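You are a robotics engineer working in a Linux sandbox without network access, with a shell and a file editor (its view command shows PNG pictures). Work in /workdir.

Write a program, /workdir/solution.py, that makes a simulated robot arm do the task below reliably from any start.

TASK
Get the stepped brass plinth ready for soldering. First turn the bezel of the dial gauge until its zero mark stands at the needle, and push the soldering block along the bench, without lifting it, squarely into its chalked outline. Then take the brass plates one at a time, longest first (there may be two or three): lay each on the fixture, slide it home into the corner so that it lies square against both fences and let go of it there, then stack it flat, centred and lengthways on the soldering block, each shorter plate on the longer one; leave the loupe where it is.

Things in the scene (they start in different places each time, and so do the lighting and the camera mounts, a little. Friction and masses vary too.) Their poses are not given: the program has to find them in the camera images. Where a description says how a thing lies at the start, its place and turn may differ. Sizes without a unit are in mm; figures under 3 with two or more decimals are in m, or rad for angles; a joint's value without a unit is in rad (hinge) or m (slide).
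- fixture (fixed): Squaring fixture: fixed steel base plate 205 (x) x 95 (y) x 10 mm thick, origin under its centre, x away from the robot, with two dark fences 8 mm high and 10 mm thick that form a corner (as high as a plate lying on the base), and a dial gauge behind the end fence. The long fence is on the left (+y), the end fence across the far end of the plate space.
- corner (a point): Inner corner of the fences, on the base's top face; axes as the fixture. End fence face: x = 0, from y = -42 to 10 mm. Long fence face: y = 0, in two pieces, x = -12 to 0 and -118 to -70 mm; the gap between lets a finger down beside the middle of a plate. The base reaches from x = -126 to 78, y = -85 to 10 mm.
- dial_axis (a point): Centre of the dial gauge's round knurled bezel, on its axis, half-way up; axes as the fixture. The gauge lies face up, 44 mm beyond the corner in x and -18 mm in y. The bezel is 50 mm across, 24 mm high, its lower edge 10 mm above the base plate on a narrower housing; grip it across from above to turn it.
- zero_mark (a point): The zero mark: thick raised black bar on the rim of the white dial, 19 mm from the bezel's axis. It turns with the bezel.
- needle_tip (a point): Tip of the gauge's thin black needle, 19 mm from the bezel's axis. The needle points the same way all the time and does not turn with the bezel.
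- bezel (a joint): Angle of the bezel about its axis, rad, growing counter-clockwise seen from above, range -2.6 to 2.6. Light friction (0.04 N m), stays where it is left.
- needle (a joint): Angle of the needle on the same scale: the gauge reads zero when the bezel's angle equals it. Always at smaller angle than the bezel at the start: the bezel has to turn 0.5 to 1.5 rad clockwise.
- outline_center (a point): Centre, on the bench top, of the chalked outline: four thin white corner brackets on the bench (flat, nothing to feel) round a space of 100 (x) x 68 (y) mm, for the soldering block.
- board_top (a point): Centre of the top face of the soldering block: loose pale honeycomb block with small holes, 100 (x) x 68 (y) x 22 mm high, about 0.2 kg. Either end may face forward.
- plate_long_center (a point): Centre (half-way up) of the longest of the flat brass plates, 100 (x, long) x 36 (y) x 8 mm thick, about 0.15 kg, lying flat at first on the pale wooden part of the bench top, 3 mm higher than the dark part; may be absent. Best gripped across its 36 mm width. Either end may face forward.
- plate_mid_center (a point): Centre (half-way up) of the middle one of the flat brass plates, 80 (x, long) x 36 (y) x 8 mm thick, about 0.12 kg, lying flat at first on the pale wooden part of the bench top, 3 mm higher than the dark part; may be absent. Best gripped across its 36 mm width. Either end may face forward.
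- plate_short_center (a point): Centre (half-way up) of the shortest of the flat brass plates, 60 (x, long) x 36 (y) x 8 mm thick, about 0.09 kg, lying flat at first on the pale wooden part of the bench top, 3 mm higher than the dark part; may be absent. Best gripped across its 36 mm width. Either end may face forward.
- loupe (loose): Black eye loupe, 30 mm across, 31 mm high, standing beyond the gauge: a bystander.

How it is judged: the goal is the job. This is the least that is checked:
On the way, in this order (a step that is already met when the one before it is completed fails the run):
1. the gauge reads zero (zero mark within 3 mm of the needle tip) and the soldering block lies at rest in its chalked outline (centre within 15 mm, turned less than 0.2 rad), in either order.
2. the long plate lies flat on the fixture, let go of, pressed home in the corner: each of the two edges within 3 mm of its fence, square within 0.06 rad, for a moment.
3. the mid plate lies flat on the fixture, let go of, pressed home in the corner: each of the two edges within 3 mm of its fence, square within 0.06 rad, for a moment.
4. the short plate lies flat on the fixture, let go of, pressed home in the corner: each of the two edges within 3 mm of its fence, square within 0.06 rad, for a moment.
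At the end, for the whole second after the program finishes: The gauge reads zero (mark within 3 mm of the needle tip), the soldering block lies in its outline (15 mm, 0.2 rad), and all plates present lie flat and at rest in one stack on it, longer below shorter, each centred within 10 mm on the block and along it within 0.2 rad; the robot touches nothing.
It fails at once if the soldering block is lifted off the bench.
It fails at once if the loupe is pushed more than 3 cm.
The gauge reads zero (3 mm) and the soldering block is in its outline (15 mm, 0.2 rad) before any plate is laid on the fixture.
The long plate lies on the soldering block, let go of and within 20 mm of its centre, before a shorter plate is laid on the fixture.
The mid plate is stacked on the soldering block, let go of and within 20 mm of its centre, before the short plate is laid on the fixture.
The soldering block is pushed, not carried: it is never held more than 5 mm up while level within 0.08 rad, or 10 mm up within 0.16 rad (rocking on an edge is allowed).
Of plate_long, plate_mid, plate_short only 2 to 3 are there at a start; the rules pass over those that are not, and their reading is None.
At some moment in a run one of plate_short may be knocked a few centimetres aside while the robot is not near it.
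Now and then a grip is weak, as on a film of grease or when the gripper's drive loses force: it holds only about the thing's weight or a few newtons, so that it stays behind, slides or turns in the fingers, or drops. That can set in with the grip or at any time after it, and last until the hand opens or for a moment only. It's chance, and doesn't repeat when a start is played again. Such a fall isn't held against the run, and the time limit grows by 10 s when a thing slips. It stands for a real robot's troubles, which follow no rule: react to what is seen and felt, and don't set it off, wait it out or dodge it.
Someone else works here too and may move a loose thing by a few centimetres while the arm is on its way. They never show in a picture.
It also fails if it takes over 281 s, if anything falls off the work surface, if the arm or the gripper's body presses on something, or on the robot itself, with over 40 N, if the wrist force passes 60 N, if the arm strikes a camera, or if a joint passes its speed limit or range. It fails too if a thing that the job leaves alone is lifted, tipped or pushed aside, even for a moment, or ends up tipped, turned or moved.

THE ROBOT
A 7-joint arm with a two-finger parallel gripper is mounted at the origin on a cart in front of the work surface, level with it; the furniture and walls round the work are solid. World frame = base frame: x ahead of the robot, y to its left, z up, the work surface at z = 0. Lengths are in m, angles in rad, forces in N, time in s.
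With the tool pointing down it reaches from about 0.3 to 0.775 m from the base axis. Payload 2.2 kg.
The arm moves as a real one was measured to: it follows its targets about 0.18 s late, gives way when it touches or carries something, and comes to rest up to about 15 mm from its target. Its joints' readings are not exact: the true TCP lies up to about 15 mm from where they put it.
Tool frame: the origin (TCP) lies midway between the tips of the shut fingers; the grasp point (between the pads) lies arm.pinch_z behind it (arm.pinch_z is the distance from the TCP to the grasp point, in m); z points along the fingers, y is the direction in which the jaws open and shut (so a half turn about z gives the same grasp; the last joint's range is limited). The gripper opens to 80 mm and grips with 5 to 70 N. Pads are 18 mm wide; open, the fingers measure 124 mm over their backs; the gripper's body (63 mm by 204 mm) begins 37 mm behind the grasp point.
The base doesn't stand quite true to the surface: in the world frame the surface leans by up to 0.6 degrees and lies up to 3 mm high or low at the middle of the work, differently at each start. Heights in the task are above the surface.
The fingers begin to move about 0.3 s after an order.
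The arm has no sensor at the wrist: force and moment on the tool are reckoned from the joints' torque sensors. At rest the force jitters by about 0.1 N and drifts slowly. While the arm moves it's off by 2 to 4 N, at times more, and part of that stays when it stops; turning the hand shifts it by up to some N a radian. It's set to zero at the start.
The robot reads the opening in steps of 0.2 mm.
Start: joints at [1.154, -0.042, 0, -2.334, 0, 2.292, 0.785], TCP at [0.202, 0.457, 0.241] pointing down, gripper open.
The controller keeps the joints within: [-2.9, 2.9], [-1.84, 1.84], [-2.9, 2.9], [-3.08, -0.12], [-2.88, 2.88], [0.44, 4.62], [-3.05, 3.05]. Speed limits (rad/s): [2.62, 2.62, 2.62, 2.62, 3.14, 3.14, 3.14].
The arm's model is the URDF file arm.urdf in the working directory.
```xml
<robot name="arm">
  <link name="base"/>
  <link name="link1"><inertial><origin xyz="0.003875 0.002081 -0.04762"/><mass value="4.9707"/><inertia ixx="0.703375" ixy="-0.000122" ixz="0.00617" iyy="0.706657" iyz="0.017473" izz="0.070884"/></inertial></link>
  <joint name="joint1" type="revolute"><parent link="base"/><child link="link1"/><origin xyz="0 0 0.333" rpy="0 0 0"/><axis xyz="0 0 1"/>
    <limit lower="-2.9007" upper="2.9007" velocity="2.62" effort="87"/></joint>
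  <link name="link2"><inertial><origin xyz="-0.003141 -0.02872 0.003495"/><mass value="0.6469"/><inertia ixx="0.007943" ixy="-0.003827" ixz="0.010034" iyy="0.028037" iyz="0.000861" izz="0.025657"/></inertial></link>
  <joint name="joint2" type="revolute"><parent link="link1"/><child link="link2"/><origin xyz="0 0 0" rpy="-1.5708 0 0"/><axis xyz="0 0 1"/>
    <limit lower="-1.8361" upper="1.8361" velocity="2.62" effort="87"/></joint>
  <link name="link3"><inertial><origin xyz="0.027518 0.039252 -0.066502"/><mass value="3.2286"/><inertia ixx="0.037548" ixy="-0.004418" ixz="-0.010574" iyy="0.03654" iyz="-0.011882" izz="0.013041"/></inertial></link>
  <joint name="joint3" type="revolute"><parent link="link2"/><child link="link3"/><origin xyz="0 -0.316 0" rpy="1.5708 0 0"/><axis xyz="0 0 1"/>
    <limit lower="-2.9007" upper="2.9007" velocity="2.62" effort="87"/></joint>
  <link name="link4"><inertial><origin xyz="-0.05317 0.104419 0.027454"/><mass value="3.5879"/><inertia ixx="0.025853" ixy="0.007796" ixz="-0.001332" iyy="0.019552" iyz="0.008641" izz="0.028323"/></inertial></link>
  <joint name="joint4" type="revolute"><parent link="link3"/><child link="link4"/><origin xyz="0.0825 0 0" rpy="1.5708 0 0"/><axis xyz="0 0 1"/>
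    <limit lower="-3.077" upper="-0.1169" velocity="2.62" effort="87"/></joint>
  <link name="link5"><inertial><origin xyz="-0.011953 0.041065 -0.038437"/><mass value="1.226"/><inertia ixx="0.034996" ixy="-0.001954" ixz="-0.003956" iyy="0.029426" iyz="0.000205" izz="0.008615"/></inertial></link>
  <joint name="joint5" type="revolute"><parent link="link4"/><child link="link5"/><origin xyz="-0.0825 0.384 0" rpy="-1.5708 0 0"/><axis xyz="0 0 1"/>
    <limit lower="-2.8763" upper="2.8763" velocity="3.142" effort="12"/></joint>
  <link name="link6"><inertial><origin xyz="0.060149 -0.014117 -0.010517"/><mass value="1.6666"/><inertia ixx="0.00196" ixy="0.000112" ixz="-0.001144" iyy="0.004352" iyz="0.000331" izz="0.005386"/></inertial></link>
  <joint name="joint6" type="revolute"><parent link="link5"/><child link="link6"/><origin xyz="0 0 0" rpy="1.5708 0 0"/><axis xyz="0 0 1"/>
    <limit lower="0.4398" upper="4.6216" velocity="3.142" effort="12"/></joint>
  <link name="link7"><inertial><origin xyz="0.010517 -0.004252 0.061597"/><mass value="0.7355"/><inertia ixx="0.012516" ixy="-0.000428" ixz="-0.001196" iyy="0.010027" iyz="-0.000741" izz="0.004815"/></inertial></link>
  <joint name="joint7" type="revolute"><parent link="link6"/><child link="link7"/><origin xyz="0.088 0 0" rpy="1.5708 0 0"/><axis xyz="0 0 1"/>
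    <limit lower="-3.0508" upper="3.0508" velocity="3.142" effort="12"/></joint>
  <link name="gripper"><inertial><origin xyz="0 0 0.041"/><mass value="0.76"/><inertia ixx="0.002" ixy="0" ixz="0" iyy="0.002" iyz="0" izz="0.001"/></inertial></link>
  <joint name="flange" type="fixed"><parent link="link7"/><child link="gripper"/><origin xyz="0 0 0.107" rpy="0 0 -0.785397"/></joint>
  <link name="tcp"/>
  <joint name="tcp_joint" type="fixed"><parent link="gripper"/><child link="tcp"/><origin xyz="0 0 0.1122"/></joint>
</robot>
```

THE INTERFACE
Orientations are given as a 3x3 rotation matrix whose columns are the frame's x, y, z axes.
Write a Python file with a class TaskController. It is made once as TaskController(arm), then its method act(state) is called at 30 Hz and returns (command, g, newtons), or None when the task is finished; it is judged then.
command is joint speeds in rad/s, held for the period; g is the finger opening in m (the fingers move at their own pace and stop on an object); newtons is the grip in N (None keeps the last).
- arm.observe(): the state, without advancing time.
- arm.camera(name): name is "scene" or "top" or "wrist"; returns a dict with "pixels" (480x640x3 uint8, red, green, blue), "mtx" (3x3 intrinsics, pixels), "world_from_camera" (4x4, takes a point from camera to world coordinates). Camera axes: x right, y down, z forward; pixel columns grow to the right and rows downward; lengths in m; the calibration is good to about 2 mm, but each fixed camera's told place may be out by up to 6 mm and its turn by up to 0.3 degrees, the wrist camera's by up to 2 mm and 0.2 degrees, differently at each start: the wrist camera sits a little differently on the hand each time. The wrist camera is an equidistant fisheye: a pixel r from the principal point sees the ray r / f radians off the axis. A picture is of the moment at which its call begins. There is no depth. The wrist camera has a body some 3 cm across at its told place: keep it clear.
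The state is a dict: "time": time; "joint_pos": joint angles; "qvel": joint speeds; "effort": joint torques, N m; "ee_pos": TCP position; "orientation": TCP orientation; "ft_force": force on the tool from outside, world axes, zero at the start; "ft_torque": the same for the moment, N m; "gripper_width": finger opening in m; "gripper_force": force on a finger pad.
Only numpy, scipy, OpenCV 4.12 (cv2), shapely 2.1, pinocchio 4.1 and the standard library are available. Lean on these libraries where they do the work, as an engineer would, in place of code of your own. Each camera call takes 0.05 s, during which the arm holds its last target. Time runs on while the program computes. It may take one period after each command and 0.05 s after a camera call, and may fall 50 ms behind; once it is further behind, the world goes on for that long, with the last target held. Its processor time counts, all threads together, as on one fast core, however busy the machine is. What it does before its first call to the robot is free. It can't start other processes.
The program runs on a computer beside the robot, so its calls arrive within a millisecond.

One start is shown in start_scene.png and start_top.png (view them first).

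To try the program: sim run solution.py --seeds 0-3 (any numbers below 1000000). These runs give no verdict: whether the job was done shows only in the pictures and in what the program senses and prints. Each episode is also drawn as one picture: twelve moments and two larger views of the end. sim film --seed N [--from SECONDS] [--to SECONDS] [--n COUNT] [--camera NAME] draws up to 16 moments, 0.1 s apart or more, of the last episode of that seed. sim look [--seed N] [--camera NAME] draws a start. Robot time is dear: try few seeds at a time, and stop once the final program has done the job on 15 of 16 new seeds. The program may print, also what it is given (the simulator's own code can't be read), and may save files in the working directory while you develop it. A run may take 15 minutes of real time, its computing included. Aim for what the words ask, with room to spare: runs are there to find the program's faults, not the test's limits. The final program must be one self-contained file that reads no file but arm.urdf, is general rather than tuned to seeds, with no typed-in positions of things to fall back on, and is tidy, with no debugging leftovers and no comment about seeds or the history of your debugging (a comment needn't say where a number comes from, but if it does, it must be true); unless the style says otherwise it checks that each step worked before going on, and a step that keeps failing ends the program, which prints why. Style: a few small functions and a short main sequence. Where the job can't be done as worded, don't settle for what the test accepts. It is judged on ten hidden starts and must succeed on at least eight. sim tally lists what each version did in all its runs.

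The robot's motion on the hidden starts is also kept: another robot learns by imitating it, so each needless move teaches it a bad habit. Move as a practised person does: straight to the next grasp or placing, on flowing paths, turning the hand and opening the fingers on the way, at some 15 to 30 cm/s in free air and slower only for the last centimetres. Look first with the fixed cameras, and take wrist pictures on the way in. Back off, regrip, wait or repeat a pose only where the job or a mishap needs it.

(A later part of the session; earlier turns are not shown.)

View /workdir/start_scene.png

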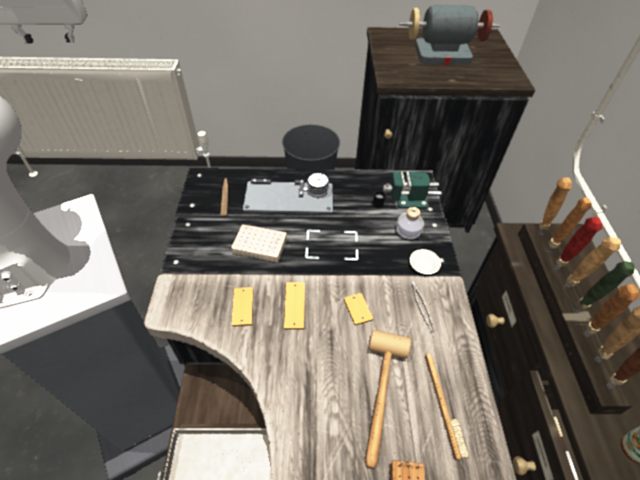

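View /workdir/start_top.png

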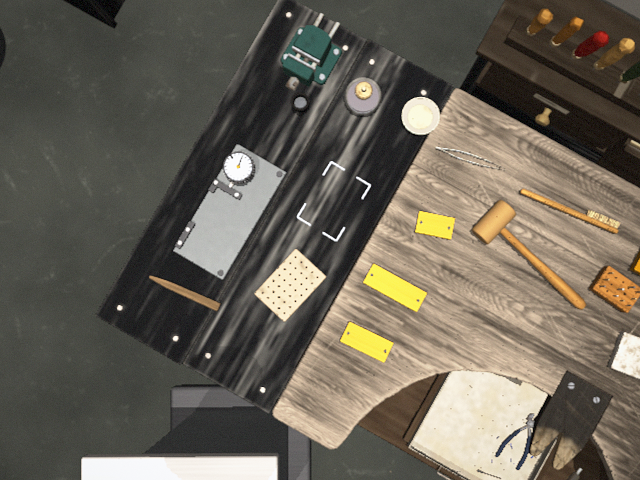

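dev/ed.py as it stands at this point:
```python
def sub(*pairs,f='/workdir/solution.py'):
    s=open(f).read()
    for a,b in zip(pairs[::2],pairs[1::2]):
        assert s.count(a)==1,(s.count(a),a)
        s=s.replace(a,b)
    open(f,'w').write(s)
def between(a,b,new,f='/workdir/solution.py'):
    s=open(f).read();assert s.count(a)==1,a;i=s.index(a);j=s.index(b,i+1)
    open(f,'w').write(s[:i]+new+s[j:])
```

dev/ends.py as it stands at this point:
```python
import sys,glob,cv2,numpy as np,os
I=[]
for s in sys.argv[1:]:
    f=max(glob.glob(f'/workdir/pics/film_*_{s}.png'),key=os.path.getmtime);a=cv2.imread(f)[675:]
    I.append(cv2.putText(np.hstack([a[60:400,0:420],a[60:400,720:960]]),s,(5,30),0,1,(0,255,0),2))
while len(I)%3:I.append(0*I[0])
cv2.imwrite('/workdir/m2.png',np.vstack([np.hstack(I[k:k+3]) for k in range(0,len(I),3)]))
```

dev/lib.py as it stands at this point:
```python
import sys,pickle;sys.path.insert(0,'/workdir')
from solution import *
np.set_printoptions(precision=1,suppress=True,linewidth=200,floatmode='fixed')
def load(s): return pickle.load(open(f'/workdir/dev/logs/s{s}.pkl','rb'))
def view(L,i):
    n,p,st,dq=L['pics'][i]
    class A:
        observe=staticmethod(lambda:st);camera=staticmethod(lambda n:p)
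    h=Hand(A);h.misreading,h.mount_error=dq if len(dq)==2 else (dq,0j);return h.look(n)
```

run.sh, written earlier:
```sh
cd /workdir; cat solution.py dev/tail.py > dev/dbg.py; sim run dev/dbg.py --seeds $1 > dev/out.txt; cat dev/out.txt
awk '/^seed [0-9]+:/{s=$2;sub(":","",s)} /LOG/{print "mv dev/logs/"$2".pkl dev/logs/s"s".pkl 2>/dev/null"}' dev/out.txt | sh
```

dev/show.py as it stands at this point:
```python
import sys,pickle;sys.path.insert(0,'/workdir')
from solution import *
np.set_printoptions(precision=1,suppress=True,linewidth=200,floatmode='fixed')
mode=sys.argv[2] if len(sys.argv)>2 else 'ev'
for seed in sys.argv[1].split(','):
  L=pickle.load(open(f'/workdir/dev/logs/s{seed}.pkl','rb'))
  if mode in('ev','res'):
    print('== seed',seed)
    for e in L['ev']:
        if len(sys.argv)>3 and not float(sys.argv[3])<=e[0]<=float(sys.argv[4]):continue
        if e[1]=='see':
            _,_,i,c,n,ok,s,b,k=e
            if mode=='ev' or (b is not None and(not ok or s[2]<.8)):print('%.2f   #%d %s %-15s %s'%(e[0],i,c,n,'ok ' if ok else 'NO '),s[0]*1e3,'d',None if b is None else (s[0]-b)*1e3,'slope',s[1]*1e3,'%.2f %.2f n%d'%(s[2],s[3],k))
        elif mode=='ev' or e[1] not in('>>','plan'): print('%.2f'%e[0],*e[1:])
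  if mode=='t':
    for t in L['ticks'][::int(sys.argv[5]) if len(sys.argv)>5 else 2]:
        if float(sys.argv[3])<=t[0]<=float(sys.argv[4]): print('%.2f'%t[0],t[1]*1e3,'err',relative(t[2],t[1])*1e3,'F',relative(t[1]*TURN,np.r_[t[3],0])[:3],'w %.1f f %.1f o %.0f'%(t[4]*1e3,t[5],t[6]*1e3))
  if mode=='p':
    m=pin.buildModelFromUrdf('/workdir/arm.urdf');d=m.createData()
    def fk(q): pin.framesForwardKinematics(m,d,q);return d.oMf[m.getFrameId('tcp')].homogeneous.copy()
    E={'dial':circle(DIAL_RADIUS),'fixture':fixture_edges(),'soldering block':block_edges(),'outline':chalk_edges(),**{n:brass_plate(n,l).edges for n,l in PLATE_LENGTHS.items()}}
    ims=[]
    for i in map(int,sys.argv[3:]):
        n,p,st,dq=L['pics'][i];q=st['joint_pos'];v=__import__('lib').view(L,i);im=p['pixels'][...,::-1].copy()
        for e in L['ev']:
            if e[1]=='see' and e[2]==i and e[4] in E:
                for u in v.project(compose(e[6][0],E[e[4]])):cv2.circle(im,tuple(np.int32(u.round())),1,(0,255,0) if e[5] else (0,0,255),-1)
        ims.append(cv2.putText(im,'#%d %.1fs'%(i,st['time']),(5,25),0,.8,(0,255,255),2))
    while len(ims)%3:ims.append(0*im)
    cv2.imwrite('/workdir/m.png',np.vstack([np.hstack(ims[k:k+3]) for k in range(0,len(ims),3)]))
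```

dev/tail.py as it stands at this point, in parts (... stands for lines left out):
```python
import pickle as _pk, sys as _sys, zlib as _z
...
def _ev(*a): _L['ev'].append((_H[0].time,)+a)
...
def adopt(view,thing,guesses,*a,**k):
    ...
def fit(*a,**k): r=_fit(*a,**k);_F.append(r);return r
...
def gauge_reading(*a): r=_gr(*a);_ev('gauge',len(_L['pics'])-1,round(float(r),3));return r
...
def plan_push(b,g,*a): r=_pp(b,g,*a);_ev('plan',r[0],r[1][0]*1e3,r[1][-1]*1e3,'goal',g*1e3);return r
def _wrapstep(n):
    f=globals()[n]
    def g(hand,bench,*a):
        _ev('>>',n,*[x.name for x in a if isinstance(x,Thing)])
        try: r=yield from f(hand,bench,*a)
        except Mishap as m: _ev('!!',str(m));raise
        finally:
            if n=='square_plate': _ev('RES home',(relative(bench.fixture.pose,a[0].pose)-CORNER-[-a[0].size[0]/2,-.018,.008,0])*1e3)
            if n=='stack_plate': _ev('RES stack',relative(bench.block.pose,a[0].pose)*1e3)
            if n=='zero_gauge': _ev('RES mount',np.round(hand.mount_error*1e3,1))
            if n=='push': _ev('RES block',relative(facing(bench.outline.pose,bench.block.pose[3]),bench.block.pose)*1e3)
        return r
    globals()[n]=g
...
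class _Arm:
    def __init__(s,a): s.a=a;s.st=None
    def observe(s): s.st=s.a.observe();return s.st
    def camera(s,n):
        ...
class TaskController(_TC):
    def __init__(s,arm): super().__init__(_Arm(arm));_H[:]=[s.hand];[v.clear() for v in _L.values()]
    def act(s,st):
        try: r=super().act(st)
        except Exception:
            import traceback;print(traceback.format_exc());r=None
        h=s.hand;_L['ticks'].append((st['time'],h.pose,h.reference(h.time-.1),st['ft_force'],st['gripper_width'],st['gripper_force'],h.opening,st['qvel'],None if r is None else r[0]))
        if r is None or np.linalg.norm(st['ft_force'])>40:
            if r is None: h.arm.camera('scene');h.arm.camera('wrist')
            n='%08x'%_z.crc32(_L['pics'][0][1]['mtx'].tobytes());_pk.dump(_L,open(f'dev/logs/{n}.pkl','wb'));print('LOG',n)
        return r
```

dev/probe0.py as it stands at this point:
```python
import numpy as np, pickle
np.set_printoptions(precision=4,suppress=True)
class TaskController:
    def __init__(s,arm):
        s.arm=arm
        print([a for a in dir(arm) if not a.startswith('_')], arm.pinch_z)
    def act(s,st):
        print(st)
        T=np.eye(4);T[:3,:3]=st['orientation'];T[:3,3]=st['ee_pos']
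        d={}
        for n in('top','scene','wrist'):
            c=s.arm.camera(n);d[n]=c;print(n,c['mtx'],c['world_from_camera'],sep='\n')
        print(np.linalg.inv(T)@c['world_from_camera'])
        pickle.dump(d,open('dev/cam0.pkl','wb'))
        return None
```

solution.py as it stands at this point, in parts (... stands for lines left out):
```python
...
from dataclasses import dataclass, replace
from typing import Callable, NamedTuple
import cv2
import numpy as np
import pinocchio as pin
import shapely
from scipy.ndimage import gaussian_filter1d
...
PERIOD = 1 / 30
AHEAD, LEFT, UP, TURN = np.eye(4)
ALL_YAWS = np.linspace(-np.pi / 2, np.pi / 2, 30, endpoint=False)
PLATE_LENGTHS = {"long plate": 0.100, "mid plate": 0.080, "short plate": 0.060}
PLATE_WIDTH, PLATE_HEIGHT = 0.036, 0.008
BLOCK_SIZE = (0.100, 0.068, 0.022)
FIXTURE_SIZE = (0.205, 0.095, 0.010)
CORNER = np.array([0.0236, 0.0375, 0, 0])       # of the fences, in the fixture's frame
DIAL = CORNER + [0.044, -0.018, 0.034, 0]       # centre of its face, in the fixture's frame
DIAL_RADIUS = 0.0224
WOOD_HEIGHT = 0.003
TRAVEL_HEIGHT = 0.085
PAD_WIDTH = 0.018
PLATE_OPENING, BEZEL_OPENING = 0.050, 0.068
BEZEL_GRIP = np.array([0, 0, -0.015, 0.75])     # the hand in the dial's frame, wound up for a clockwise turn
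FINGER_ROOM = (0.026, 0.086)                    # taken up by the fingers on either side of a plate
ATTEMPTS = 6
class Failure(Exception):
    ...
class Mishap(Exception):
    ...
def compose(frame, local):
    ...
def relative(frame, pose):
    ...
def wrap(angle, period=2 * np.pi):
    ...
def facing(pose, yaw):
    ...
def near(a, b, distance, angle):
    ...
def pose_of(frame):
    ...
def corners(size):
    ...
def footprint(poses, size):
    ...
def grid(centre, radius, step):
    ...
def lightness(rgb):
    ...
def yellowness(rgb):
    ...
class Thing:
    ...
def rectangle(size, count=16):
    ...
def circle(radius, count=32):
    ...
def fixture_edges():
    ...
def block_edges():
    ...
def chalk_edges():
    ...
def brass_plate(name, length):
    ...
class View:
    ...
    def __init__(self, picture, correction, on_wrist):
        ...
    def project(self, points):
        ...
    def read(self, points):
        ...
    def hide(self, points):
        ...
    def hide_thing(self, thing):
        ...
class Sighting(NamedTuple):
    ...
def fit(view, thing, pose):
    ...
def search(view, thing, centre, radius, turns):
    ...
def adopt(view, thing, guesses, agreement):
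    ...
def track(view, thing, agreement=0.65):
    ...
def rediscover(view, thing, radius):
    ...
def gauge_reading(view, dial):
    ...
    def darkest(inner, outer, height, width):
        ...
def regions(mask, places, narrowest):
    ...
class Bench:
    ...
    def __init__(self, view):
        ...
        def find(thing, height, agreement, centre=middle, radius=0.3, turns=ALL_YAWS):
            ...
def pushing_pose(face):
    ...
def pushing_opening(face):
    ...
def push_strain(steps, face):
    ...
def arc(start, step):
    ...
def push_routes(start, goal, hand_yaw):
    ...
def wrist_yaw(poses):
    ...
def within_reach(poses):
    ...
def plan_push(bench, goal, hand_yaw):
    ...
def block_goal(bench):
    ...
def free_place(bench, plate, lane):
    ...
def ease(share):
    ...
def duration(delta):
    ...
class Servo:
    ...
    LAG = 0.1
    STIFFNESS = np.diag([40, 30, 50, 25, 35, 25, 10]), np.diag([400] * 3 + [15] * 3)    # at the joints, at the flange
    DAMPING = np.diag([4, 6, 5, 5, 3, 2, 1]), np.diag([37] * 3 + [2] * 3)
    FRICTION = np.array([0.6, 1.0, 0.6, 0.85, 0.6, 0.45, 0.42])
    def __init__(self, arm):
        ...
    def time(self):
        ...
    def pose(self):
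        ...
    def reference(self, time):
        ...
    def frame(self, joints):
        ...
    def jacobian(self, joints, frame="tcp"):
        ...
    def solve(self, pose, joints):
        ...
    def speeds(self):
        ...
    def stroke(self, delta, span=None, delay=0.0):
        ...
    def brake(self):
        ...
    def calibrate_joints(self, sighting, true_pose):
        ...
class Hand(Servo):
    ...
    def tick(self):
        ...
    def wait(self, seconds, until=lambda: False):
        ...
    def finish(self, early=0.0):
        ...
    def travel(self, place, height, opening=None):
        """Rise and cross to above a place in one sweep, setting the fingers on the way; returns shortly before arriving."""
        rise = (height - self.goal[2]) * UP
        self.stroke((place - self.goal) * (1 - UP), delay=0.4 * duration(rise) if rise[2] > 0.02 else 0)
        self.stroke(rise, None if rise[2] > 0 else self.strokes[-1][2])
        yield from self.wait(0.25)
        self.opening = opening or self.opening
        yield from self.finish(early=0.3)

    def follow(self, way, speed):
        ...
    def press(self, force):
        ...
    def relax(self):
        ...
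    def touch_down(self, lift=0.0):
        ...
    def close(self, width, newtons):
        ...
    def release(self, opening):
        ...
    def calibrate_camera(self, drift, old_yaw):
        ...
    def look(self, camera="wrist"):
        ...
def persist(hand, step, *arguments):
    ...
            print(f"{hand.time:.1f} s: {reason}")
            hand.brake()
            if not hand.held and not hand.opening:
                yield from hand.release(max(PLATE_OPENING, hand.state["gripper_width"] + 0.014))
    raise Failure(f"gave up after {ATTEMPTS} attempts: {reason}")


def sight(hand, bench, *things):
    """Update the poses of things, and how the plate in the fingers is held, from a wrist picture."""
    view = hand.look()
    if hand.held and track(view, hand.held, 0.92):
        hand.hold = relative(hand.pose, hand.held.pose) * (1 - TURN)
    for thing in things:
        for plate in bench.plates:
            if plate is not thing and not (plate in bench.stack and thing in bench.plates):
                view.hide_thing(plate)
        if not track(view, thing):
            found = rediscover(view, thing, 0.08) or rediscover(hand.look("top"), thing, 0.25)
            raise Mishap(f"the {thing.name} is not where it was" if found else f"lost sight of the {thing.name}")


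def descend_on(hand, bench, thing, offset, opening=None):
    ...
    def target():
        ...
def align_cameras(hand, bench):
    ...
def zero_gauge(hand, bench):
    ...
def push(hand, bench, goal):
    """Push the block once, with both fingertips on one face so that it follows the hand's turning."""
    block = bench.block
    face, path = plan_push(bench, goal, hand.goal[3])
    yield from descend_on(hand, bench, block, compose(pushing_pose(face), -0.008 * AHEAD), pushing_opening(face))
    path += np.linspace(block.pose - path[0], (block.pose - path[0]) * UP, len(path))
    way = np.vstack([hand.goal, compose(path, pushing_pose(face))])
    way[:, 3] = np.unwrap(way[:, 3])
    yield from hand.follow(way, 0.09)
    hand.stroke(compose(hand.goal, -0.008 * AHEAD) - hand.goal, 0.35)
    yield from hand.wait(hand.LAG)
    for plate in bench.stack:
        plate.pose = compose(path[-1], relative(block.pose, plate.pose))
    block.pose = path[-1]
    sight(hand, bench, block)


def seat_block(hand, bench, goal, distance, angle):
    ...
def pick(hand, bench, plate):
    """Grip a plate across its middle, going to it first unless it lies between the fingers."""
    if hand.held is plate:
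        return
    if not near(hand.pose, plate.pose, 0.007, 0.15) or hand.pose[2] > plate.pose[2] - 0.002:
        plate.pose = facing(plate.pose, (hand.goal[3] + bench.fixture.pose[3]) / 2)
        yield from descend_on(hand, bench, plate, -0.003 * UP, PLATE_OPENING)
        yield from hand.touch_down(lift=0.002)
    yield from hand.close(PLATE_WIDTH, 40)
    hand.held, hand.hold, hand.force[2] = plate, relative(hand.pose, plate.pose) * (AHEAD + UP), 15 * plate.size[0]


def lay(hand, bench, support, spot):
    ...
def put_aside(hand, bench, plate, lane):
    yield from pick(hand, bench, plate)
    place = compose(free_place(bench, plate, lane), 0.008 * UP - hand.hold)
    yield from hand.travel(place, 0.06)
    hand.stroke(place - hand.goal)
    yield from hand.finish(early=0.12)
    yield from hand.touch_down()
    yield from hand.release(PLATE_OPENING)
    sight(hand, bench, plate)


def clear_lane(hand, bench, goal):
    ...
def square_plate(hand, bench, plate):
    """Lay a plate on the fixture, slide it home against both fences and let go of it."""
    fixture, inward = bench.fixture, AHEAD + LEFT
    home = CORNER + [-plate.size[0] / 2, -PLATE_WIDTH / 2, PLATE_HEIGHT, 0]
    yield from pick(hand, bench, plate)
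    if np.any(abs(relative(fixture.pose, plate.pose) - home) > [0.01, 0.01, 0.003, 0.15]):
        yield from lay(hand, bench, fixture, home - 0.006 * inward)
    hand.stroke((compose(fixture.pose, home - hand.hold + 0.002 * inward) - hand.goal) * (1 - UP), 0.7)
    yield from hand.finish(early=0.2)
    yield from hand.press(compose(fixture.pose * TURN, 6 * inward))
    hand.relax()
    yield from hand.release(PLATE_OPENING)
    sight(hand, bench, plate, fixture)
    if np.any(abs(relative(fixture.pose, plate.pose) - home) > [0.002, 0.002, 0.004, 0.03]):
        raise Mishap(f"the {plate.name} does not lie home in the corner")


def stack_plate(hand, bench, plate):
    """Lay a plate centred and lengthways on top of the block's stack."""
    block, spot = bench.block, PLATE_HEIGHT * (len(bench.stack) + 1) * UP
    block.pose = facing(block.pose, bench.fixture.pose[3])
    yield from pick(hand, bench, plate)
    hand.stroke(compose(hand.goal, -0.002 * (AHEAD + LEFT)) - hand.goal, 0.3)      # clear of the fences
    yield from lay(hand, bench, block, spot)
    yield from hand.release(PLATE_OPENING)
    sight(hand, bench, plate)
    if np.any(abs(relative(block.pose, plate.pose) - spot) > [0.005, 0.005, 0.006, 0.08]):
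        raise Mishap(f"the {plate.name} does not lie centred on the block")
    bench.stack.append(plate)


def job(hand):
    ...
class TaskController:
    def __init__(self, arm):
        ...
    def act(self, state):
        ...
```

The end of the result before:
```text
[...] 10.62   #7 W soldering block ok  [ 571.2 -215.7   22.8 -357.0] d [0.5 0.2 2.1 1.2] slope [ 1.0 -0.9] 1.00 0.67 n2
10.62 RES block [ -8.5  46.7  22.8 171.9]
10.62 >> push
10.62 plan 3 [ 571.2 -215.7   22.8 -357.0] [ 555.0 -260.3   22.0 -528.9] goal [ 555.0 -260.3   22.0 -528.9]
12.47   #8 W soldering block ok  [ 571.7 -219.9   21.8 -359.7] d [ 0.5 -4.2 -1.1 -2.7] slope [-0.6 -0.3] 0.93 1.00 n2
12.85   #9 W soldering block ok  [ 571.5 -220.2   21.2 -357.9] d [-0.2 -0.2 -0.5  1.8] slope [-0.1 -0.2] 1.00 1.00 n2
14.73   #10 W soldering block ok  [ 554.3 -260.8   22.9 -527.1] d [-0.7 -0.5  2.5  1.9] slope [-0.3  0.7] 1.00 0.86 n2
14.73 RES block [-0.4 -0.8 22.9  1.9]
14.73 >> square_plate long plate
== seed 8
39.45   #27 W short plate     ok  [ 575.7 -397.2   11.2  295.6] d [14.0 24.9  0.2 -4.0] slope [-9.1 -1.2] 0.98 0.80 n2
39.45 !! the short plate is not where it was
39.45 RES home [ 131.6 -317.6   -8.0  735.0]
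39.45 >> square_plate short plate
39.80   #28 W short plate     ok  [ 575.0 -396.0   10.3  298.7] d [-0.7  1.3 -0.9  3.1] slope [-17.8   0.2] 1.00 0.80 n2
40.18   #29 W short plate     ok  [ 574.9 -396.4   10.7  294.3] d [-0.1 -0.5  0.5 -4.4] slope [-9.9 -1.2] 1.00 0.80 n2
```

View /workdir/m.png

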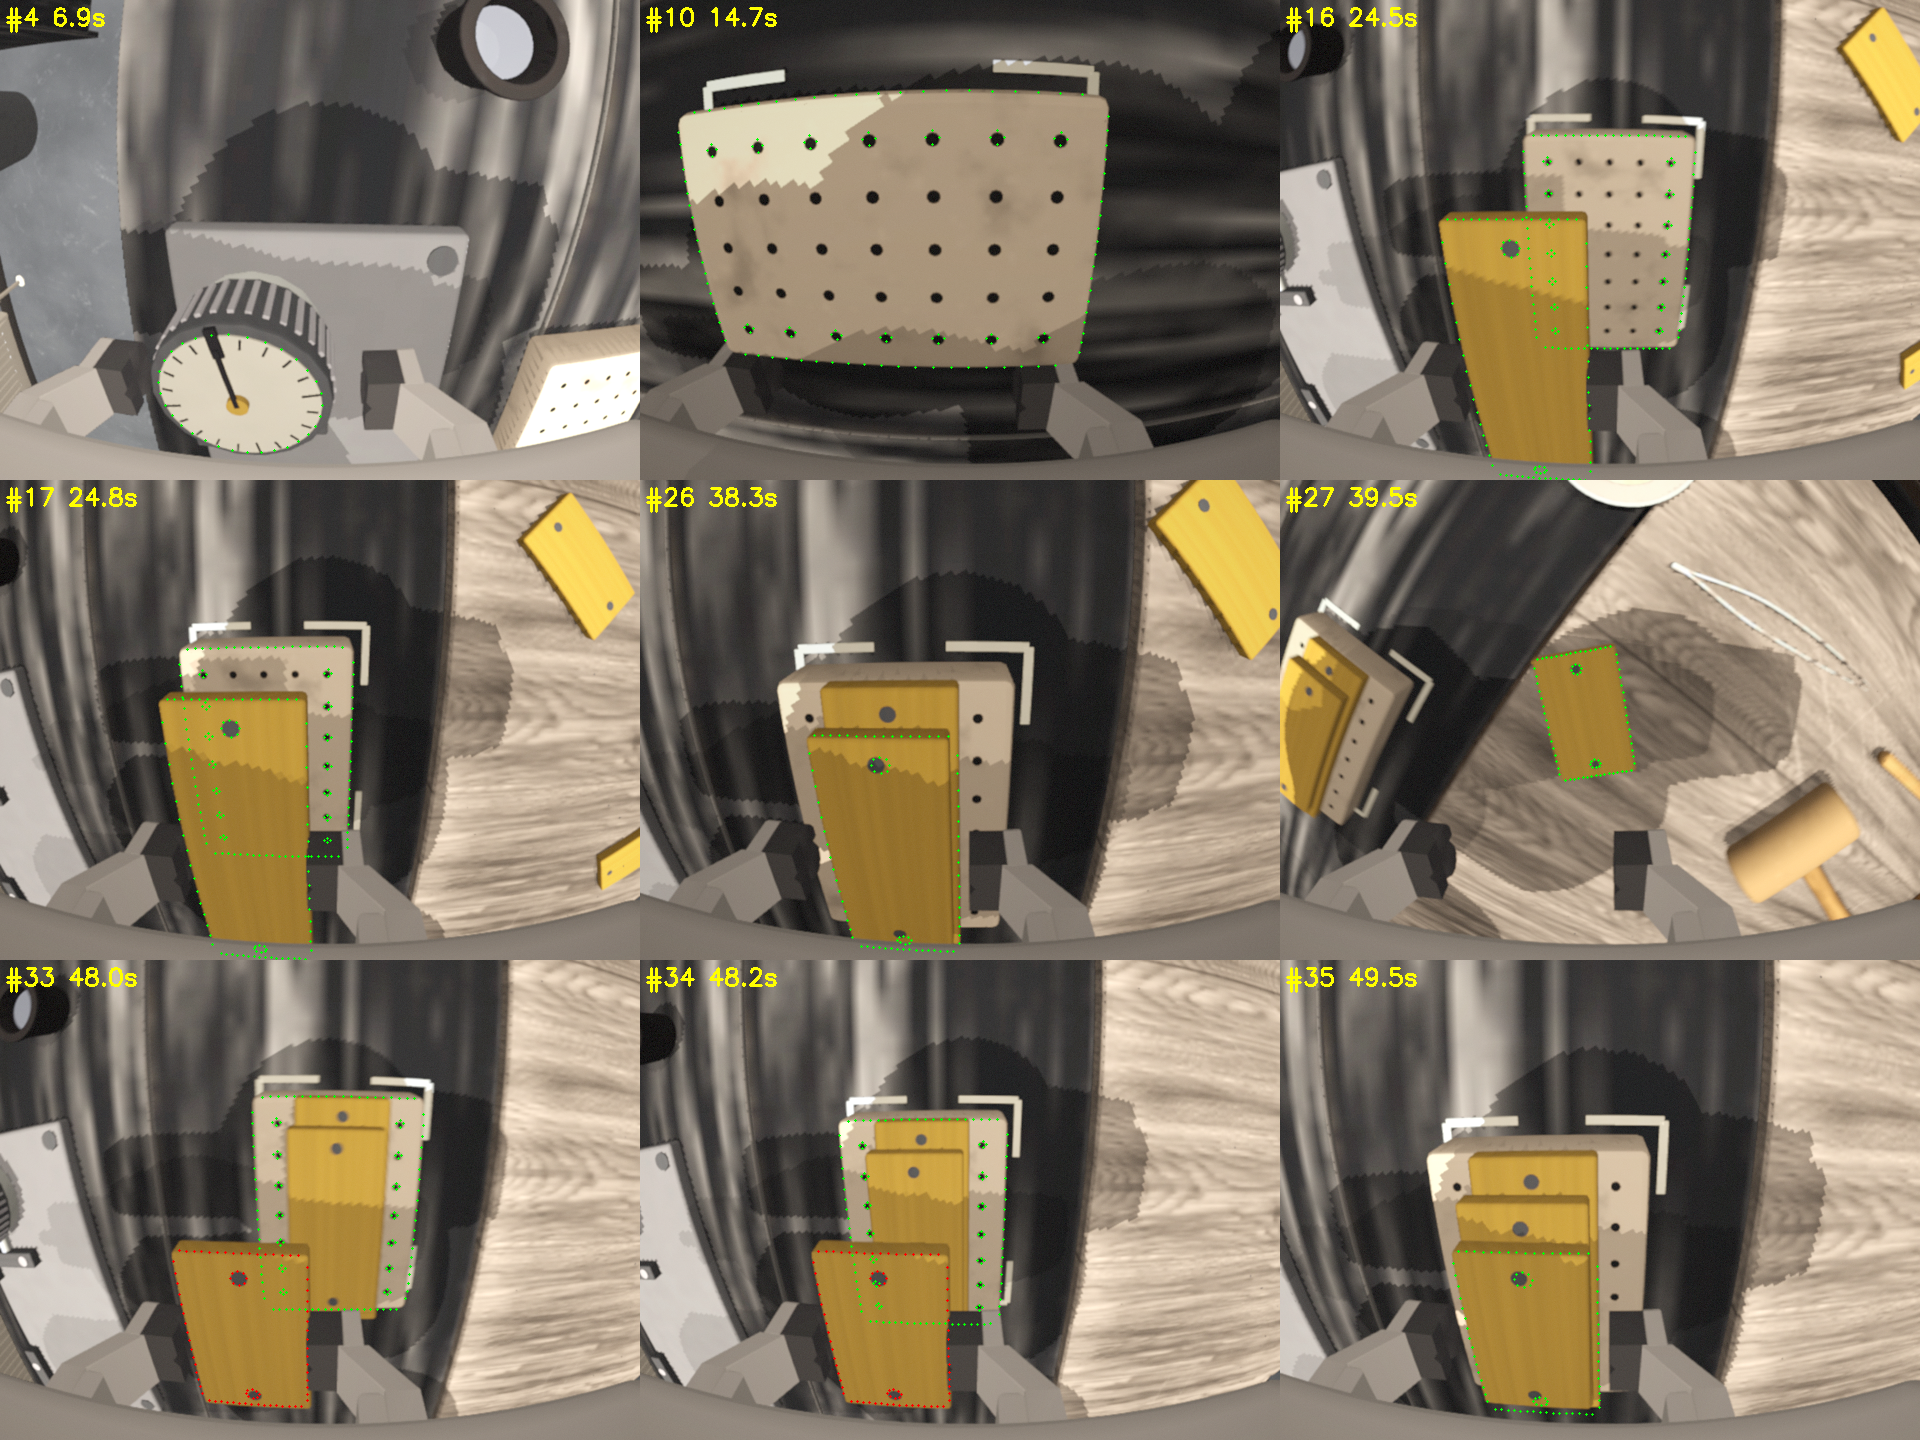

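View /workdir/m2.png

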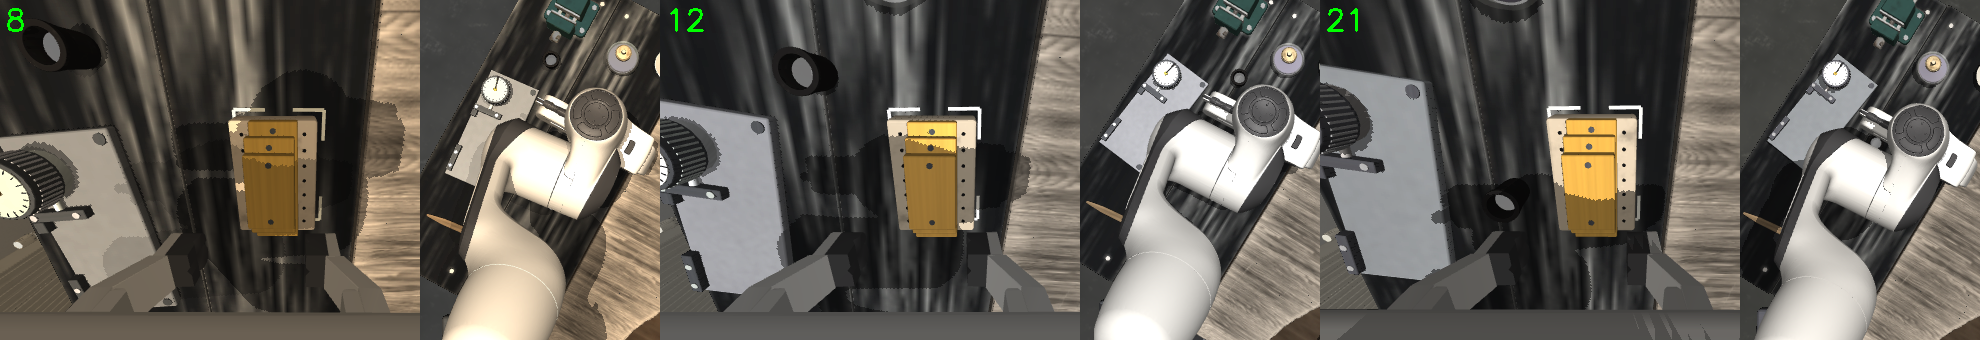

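```bash
cd /workdir/dev && python3 - <<'E'
from ed import *
sub('hand.held.pose) * (1 - TURN)','hand.held.pose) * (AHEAD + UP)',
'> [0.002, 0.002, 0.004, 0.03]','> [0.0025, 0.002, 0.004, 0.03]',
'''    sight(hand, bench, plate)
    if np.any(abs(relative(block.pose, plate.pose) - spot) > [0.005, 0.005, 0.006, 0.08]):
''','''    top = replace(plate, skirt=np.where(plate.skirt == 0, 0, np.nan), may_lean=False)      # its sides run into the plate below
    if not track(hand.look(), top) or np.any(abs(relative(block.pose, top.pose) - spot) > [0.005, 0.005, 0.007, 0.08]):
        sight(hand, bench, plate)
''',
'        yield from self.finish(early=0.3)\n\n','        yield from self.finish(early=0.18)\n\n',
'def sight(','''def glance(hand, thing):
    """Before setting out for a thing, see from above whether it has moved. The arm may hide it."""
    view = hand.look("top")
    adopt(view, thing, search(view, thing, thing.pose, 0.06, np.linspace(-0.5, 0.5, 11)), 0.9)


def sight(''',
'''        plate.pose = facing(plate.pose, (hand''','''        glance(hand, plate)
        plate.pose = facing(plate.pose, (hand''',
'    face, path = plan_push(','    glance(hand, block)\n    face, path = plan_push(')
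sub("(not ok or s[2]<.8))","c=='W' and s[3]>.26 and (not ok or s[2]<.8))","e[1] not in('>>','plan')","e[1] not in('>>','plan','RES mount')",f='show.py')
sub("            if n=='stack_plate': _ev('RES stack',relative(bench.block.pose,a[0].pose)*1e3)","            if n=='stack_plate': _s=[e for e in _L['ev'] if e[1]=='see'][-1][6];_ev('RES stack',relative(bench.block.pose,_s[0])*1e3,'%.2f %.2f'%_s[2:])",f='tail.py')
E
cd ..; sh dev/run.sh 52-55; python3 dev/show.py 52,53,54,55 res; python3 dev/ends.py 52 53 54 55
python3 -c "
import sys;sys.path.insert(0,'dev')
from lib import *
d=pickle.load(open('dev/cam0.pkl','rb'));t=View(d['top'],np.eye(4),False);s=View(d['scene'],np.eye(4),False);im=cv2.resize(d['scene']['pixels'][...,::-1],None,fx=6,fy=6,interpolation=cv2.INTER_CUBIC)
for u in((355,76),(298,52),(409,112)):
  r=t.axes@np.linalg.inv(t.mtx)@[*u,1]
  for z in np.arange(0,.101,.02): cv2.circle(im,tuple(np.int32(s.project(t.eye+r*(z-t.eye[2])/r[2])*6+3)),3,(0,0,255),-1)
cv2.imwrite('m.png',im[850:1750,2000:2900])"
```

View /workdir/m2.png

View /workdir/m.png

```text
seed 52: ran (44.87 s, 0.65 s of it while the program computed)
  peaks (forces smoothed over 0.04 s; joint_speed as a share of its limit): {'wrist_N': 14.64, 'joint_speed': 0.68}
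  printed:
    LOG bd5222cc
seed 53: ran (40.21 s, 0.64 s of it while the program computed)
  peaks (forces smoothed over 0.04 s; joint_speed as a share of its limit): {'wrist_N': 14.67, 'joint_speed': 0.55}
  printed:
    LOG bd5222cc
seed 54: ran (38.06 s, 0.68 s of it while the program computed)
  peaks (forces smoothed over 0.04 s; joint_speed as a share of its limit): {'wrist_N': 15.39, 'joint_speed': 0.62}; upsets: ['solder_board was moved 30 mm at 8.3 s', 'plate_short knocked at 16.6 s']
  printed:
    9.1 s: the soldering block is not where it was
    LOG bd5222cc
seed 55: ran (54.39 s, 0.66 s of it while the program computed)
  peaks (forces smoothed over 0.04 s; joint_speed as a share of its limit): {'wrist_N': 14.12, 'joint_speed': 0.69}; upsets: ['solder_board was moved 21 mm at 3.2 s']
  printed:
    LOG bd5222cc
seed 52 drawn, picture: /workdir/pics/film_12_52.png
seed 53 drawn, picture: /workdir/pics/film_12_53.png
seed 54 drawn, picture: /workdir/pics/film_12_54.png
seed 55 drawn, picture: /workdir/pics/film_12_55.png
4 run
  File "/workdir/dev/show.py", line 13
    if mode=='ev' or (b is not None andc=='W' and s[3]>.26 and (not ok or s[2]<.8)):print('%.2f   #%d %s %-15s %s'%(e[0],i,c,n,'ok ' if ok else 'NO '),s[0]*1e3,'d',None if b is None else (s[0]-b)*1e3,'slope',s[1]*1e3,'%.2f %.2f n%d'%(s[2],s[3],k))
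                      ^^^^^^^^^^^^^^^^^^^^^^^^^^^^^^^^^^^^^^^^^^^^^^^^^^^^^^^^^^^^
SyntaxError: invalid syntax. Perhaps you forgot a comma?
```

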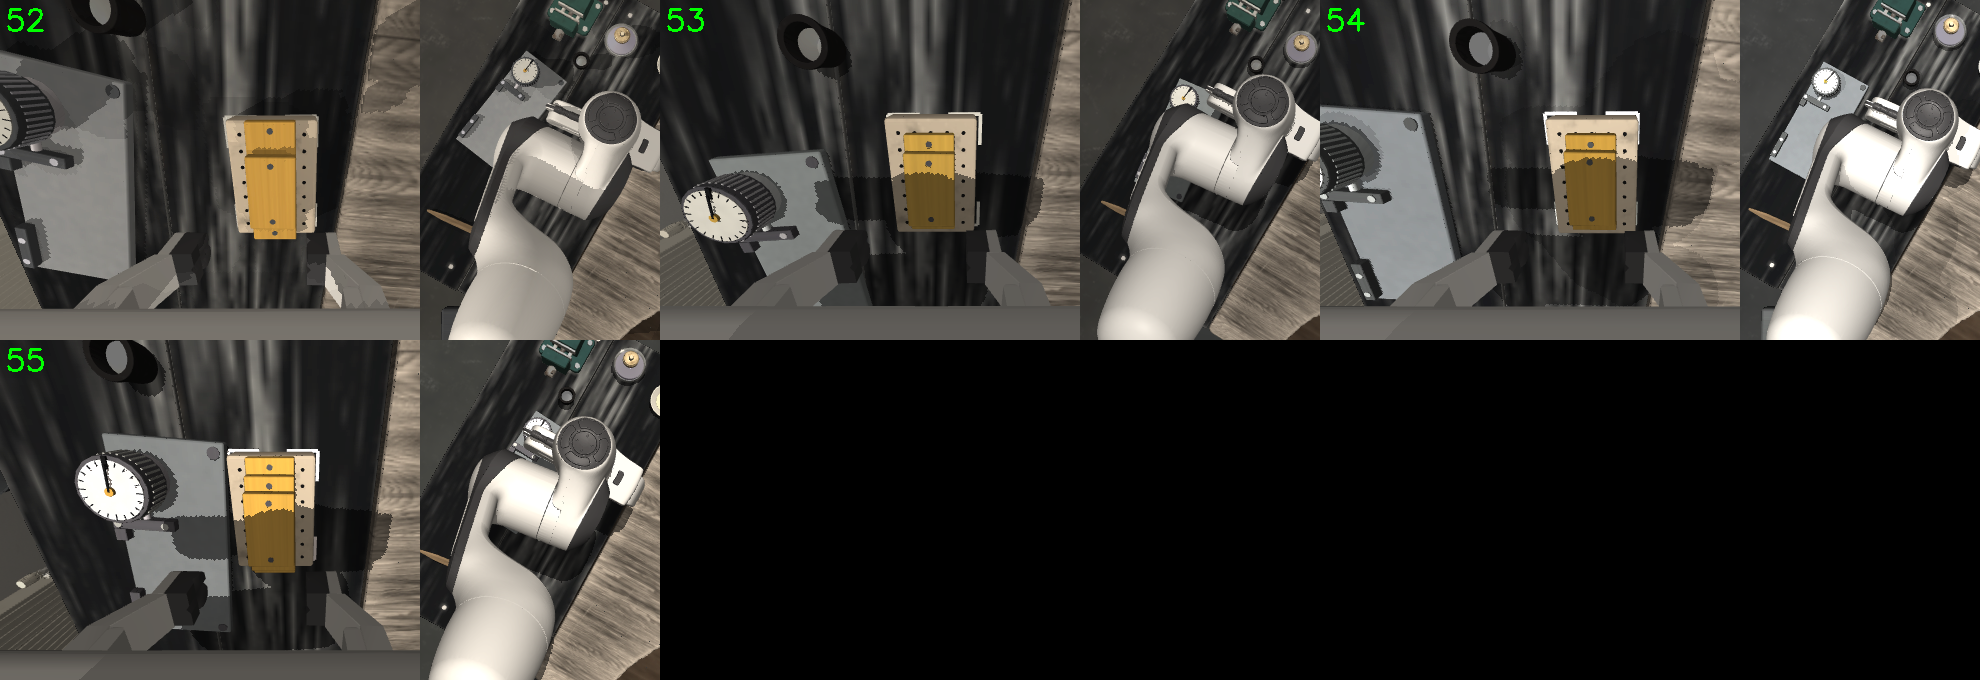

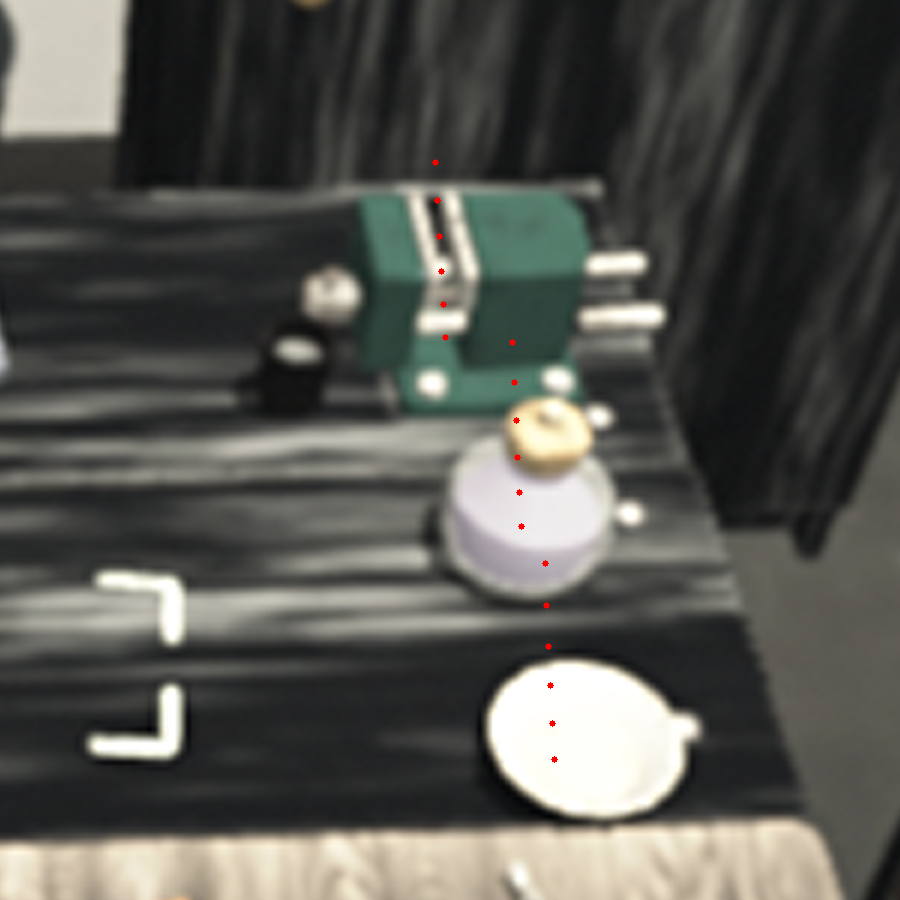

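```bash
cd /workdir; sed -i "s/andc==/and c==/" dev/show.py; sed -i "s/\[1\]\['mtx'\].tobytes/[1]['world_from_camera'].tobytes/" dev/tail.py
cat > dev/inject.py <<'E'

_TC2=TaskController
class TaskController(_TC2):
    n=0;t0=None;at=None;rng=None;done=set()
    def act(s,st):
        r=super().act(st);h=s.hand
        if s.rng is None: s.rng=np.random.default_rng(_z.crc32(_L['pics'][0][1]['world_from_camera'].tobytes()));s.done=set()
        if h.held and s.t0 is None:
            s.t0=h.time;k=[e for e in _L['ev'] if e[1]=='>>'][-1][2:];s.at=None
            if k not in s.done: s.done.add(k);s.at=s.rng.uniform(0,2.0 if k[0]=='square_plate' else 1.6);_ev('INJECT',k,round(s.at+.3,2))
        if not h.held: s.t0=None
        if r and s.t0 and s.at is not None and 0<h.time-s.t0-s.at<.14: return r[0],.042,r[2]
        return r
E
sed -i 's#dev/tail.py >#dev/tail.py $2 >#' dev/run.sh; sh dev/run.sh 4-5 dev/inject.py;  python3 dev/show.py 4,5 res;python3 dev/ends.py 4 5
```

View /workdir/m2.png

```text
seed 4: ran (52.63 s, 0.97 s of it while the program computed)
  peaks (forces smoothed over 0.04 s; joint_speed as a share of its limit): {'wrist_N': 28.19, 'joint_speed': 0.66}
  printed:
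    15.5 s: the long plate slipped out of the fingers
    17.4 s: the long plate is not where it was
    25.1 s: the long plate slipped out of the fingers
    26.6 s: the long plate is not where it was
    36.4 s: the mid plate slipped out of the fingers
    37.7 s: the mid plate is not where it was
    39.8 s: the fingers did not close on what they should
    LOG 2514db4e
    43.4 s: the fingers did not close on what they should
    LOG 2514db4e
    46.9 s: the fingers did not close on what they should
    LOG 2514db4e
    50.4 s: the fingers did not close on what they should
    Stopped: gave up after 6 attempts: the fingers did not close on what they should
    LOG 2514db4e
seed 5: ran (61.47 s, 0.87 s of it while the program computed)
  peaks (forces smoothed over 0.04 s; joint_speed as a share of its limit): {'wrist_N': 33.03, 'joint_speed': 0.73}; upsets: ['plate_short knocked at 22.8 s']
  printed:
    17.1 s: the long plate slipped out of the fingers
    27.5 s: the long plate slipped out of the fingers
    38.2 s: the mid plate slipped out of the fingers
    46.6 s: the mid plate slipped out of the fingers
    47.8 s: the mid plate is not where it was
    50.2 s: the fingers did not close on what they should
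    55.9 s: the mid plate does not lie centred on the block
    LOG 854ae4f5
    58.9 s: lost sight of the soldering block
    59.9 s: lost sight of the soldering block
    Stopped: gave up after 6 attempts: lost sight of the soldering block
    LOG 854ae4f5
seed 4 drawn, picture: /workdir/pics/film_14_4.png
seed 5 drawn, picture: /workdir/pics/film_14_5.png
2 run
== seed 4
4.28 gauge 2 0.864
6.56 gauge 3 0.035
7.14 gauge 4 0.035
10.78 RES block [ 1.0  0.5 25.1  1.7]
14.11 INJECT ('square_plate', 'long plate') 1.11
15.54 !! the long plate slipped out of the fingers
15.54 RES home [  70.2 -152.1   -7.0  759.2]
17.36   #13 W long plate      NO  [ 516.9 -266.7   25.7  363.7] d [ -1.6   4.3  14.7 -25.4] slope [48.3 52.6] 0.51 0.76 n2
17.36 !! the long plate is not where it was
17.36 RES home [  90.8 -205.8   13.9 1041.0]
23.62   #19 W fixture         ok  [ 579.4  -81.4   13.4 -653.5] d [ 0.0  0.5  1.6 -1.0] slope [ 0.3 -0.4] 0.78 0.36 n2
23.62 RES home [-0.9 -0.4 -1.2  1.8]
24.17 INJECT ('stack_plate', 'long plate') 0.57
25.07 !! the long plate slipped out of the fingers
25.07 RES stack [ -73.8  165.9  -11.7 -135.1] 0.78 0.36
26.55   #21 W long plate      NO  [ 551.4  -74.2   11.7 -588.6] d [-14.6  18.1   0.7  38.9] slope [-16.9 -19.5] 0.17 0.80 n2
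26.55 !! the long plate is not where it was
26.55 RES stack [-95.4 177.7  -5.2 -82.2] 1.00 0.70
31.49 RES stack [ 1.2 -0.4  7.1  6.0] 1.00 0.25
34.39 INJECT ('square_plate', 'mid plate') 1.65
36.36 !! the mid plate slipped out of the fingers
36.36 RES home [ -0.1 -53.0 -10.4 119.6]
37.71   #32 W mid plate       NO  [ 532.1 -110.0   11.3 -621.2] d [-13.8 -12.0   0.3 -87.4] slope [1.4 5.4] 0.12 0.62 n2
37.71   #32 W mid plate       ok  [ 531.4 -125.2   13.9 -474.1] d [-14.5 -27.2   2.9  59.8] slope [53.9 45.6] 0.79 0.72 n12
37.71 !! the mid plate is not where it was
37.71 RES home [  4.9 -83.4  -7.5 179.4]
39.84 !! the fingers did not close on what they should
39.84 RES home [  2.3 -83.2 -10.7 192.6]
43.36 !! the fingers did not close on what they should
43.36 RES home [  6.7 -94.5 -11.2 196.6]
46.88 !! the fingers did not close on what they should
46.88 RES home [  6.5 -94.4 -11.8 197.3]
50.39 !! the fingers did not close on what they should
50.39 RES home [  6.6 -94.4 -11.3 195.5]
== seed 5
4.18 gauge 2 1.161
6.73 gauge 3 0.035
7.32 gauge 4 0.035
12.38 RES block [ 1.7  1.6 21.2 -0.2]
15.75 INJECT ('square_plate', 'long plate') 0.98
17.05 !! the long plate slipped out of the fingers
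17.05 RES home [ -21.2 -201.0   -7.0  976.3]
24.83 RES home [-0.9 -0.4 -0.4 -5.3]
25.38 INJECT ('stack_plate', 'long plate') 1.73
27.27   #19 W long plate      NO  [ 565.6 -282.6   92.3 -423.0] d [  9.8 -15.9   7.4 -15.7] slope [ 55.5 -15.5] 0.55 0.36 n2
27.27   #19 W soldering block ok  [ 554.0 -268.4   20.3 -391.4] d [-1.7 -0.3 -1.2 17.5] slope [0.2 0.2] 0.71 0.48 n2
27.48 !! the long plate slipped out of the fingers
27.48 RES stack [0.0 0.0 0.0 0.0] 0.71 0.48
32.63 RES stack [-0.5  0.4  8.0  1.3] 1.00 0.19
35.97 INJECT ('square_plate', 'mid plate') 1.98
38.10   #29 W mid plate       NO  [ 562.0  -46.5   85.4 -562.7] d [ 0.2  1.4 -4.2 -5.1] slope [ 33.5 -43.0] 0.65 0.29 n2
38.25 !! the mid plate slipped out of the fingers
38.25 RES home [-6.4 -6.0 -7.5  6.1]
44.30   #35 W fixture         ok  [ 575.4  -65.5   12.0 -590.5] d [ 0.2  1.2  1.2 -2.2] slope [ 0.2 -0.1] 0.79 0.39 n2
44.30 RES home [-0.4 -0.6 -0.9 -2.8]
44.85 INJECT ('stack_plate', 'mid plate') 1.46
46.45   #36 W mid plate       NO  [ 580.8 -276.3   94.4 -415.3] d [ 24.4 -18.1   3.9   5.3] slope [86.3 30.5] 0.45 0.70 n2
46.45   #36 W soldering block ok  [ 556.0 -268.7   21.3 -413.6] d [ 0.2  0.4  0.6 -2.9] slope [-0.3 -0.1] 0.75 0.46 n2
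46.60 !! the mid plate slipped out of the fingers
46.60 RES stack [0.0 0.0 0.0 0.0] 0.75 0.46
47.78   #38 W mid plate       NO  [ 566.4 -268.6   25.0 -396.7] d [10.7 -1.7 14.0 17.1] slope [37.9 54.8] 0.62 0.80 n2
47.78 !! the mid plate is not where it was
47.78 RES stack [-12.6   3.7   5.1  17.5] 0.88 0.80
50.23 !! the fingers did not close on what they should
50.23 RES stack [-11.4   3.5   6.5  18.6] 0.86 0.80
53.54   #45 W soldering block ok  [ 556.2 -268.3   20.8 -405.3] d [ 0.1  0.4 -0.5  8.3] slope [-0.1 -0.2] 0.71 0.46 n2
53.79   #46 W mid plate       NO  [ 555.4 -267.6   79.8 -420.5] d [  0.3   0.6   1.1 -10.4] slope [0.9 4.5] 0.50 0.28 n2
53.79   #46 W soldering block ok  [ 556.3 -268.3   21.1 -408.8] d [ 0.1 -0.0  0.3 -3.5] slope [ 0.1 -0.0] 0.73 0.44 n2
55.88   #47 W mid plate       NO  [ 556.6 -267.8   27.3 -412.1] d [ 0.4  0.9  0.1 -2.6] slope [-0.0  0.0] 0.64 0.28 n2
55.88   #48 W mid plate       ok  [ 556.4 -268.3   28.5 -414.6] d [ 0.2  0.4  1.2 -5.1] slope [7.3 2.3] 0.79 0.47 n2
55.88 !! the mid plate does not lie centred on the block
55.88 RES stack [ 0.0  0.1  7.3 -5.8] 0.79 0.47
58.66   #52 W soldering block ok  [ 556.8 -268.3   21.4 -417.9] d [ 0.5  0.0  0.3 -9.1] slope [ 0.0 -0.1] 0.67 0.42 n2
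58.91   #53 W mid plate       NO  [ 575.9 -276.6   83.3 -420.6] d [20.7 -8.6 -1.4 -8.0] slope [-49.6  35.1] 0.47 0.64 n2
58.91   #53 W soldering block NO  [ 557.1 -268.5   21.9 -424.4] d [ 0.3 -0.2  0.4 -6.5] slope [-0.1 -0.1] 0.61 0.46 n2
58.91   #53 W soldering block NO  [  577.3  -260.7    15.9 -1977.1] d [   20.6     7.6    -5.5 -1559.2] slope [-0.3  0.0] 0.52 0.58 n4
58.91 !! lost sight of the soldering block
58.91 RES stack [-113.7  212.6    0.0 -189.3] 0.45 1.00
59.63   #55 W mid plate       NO  [ 555.2 -268.7   86.1 -431.5] d [  0.2   0.5   1.0 -12.5] slope [-3.1  6.1] 0.38 0.26 n2
59.63   #55 W soldering block ok  [ 556.8 -268.4   21.5 -421.3] d [ 0.0 -0.1  0.0 -3.4] slope [-0.2 -0.2] 0.68 0.46 n2
59.88   #56 W soldering block NO  [ 556.9 -268.5   21.7 -423.2] d [ 0.1 -0.1  0.3 -1.9] slope [-0.1 -0.2] 0.63 0.46 n2
59.88   #56 W soldering block NO  [  577.3  -260.7    15.8 -1987.6] d [   20.5     7.6    -5.6 -1566.3] slope [ 0.0 -0.3] 0.52 0.58 n4
59.88 !! lost sight of the soldering block
59.88 RES stack [ -13.8  194.4    0.0 -172.1] 0.40 1.00
```

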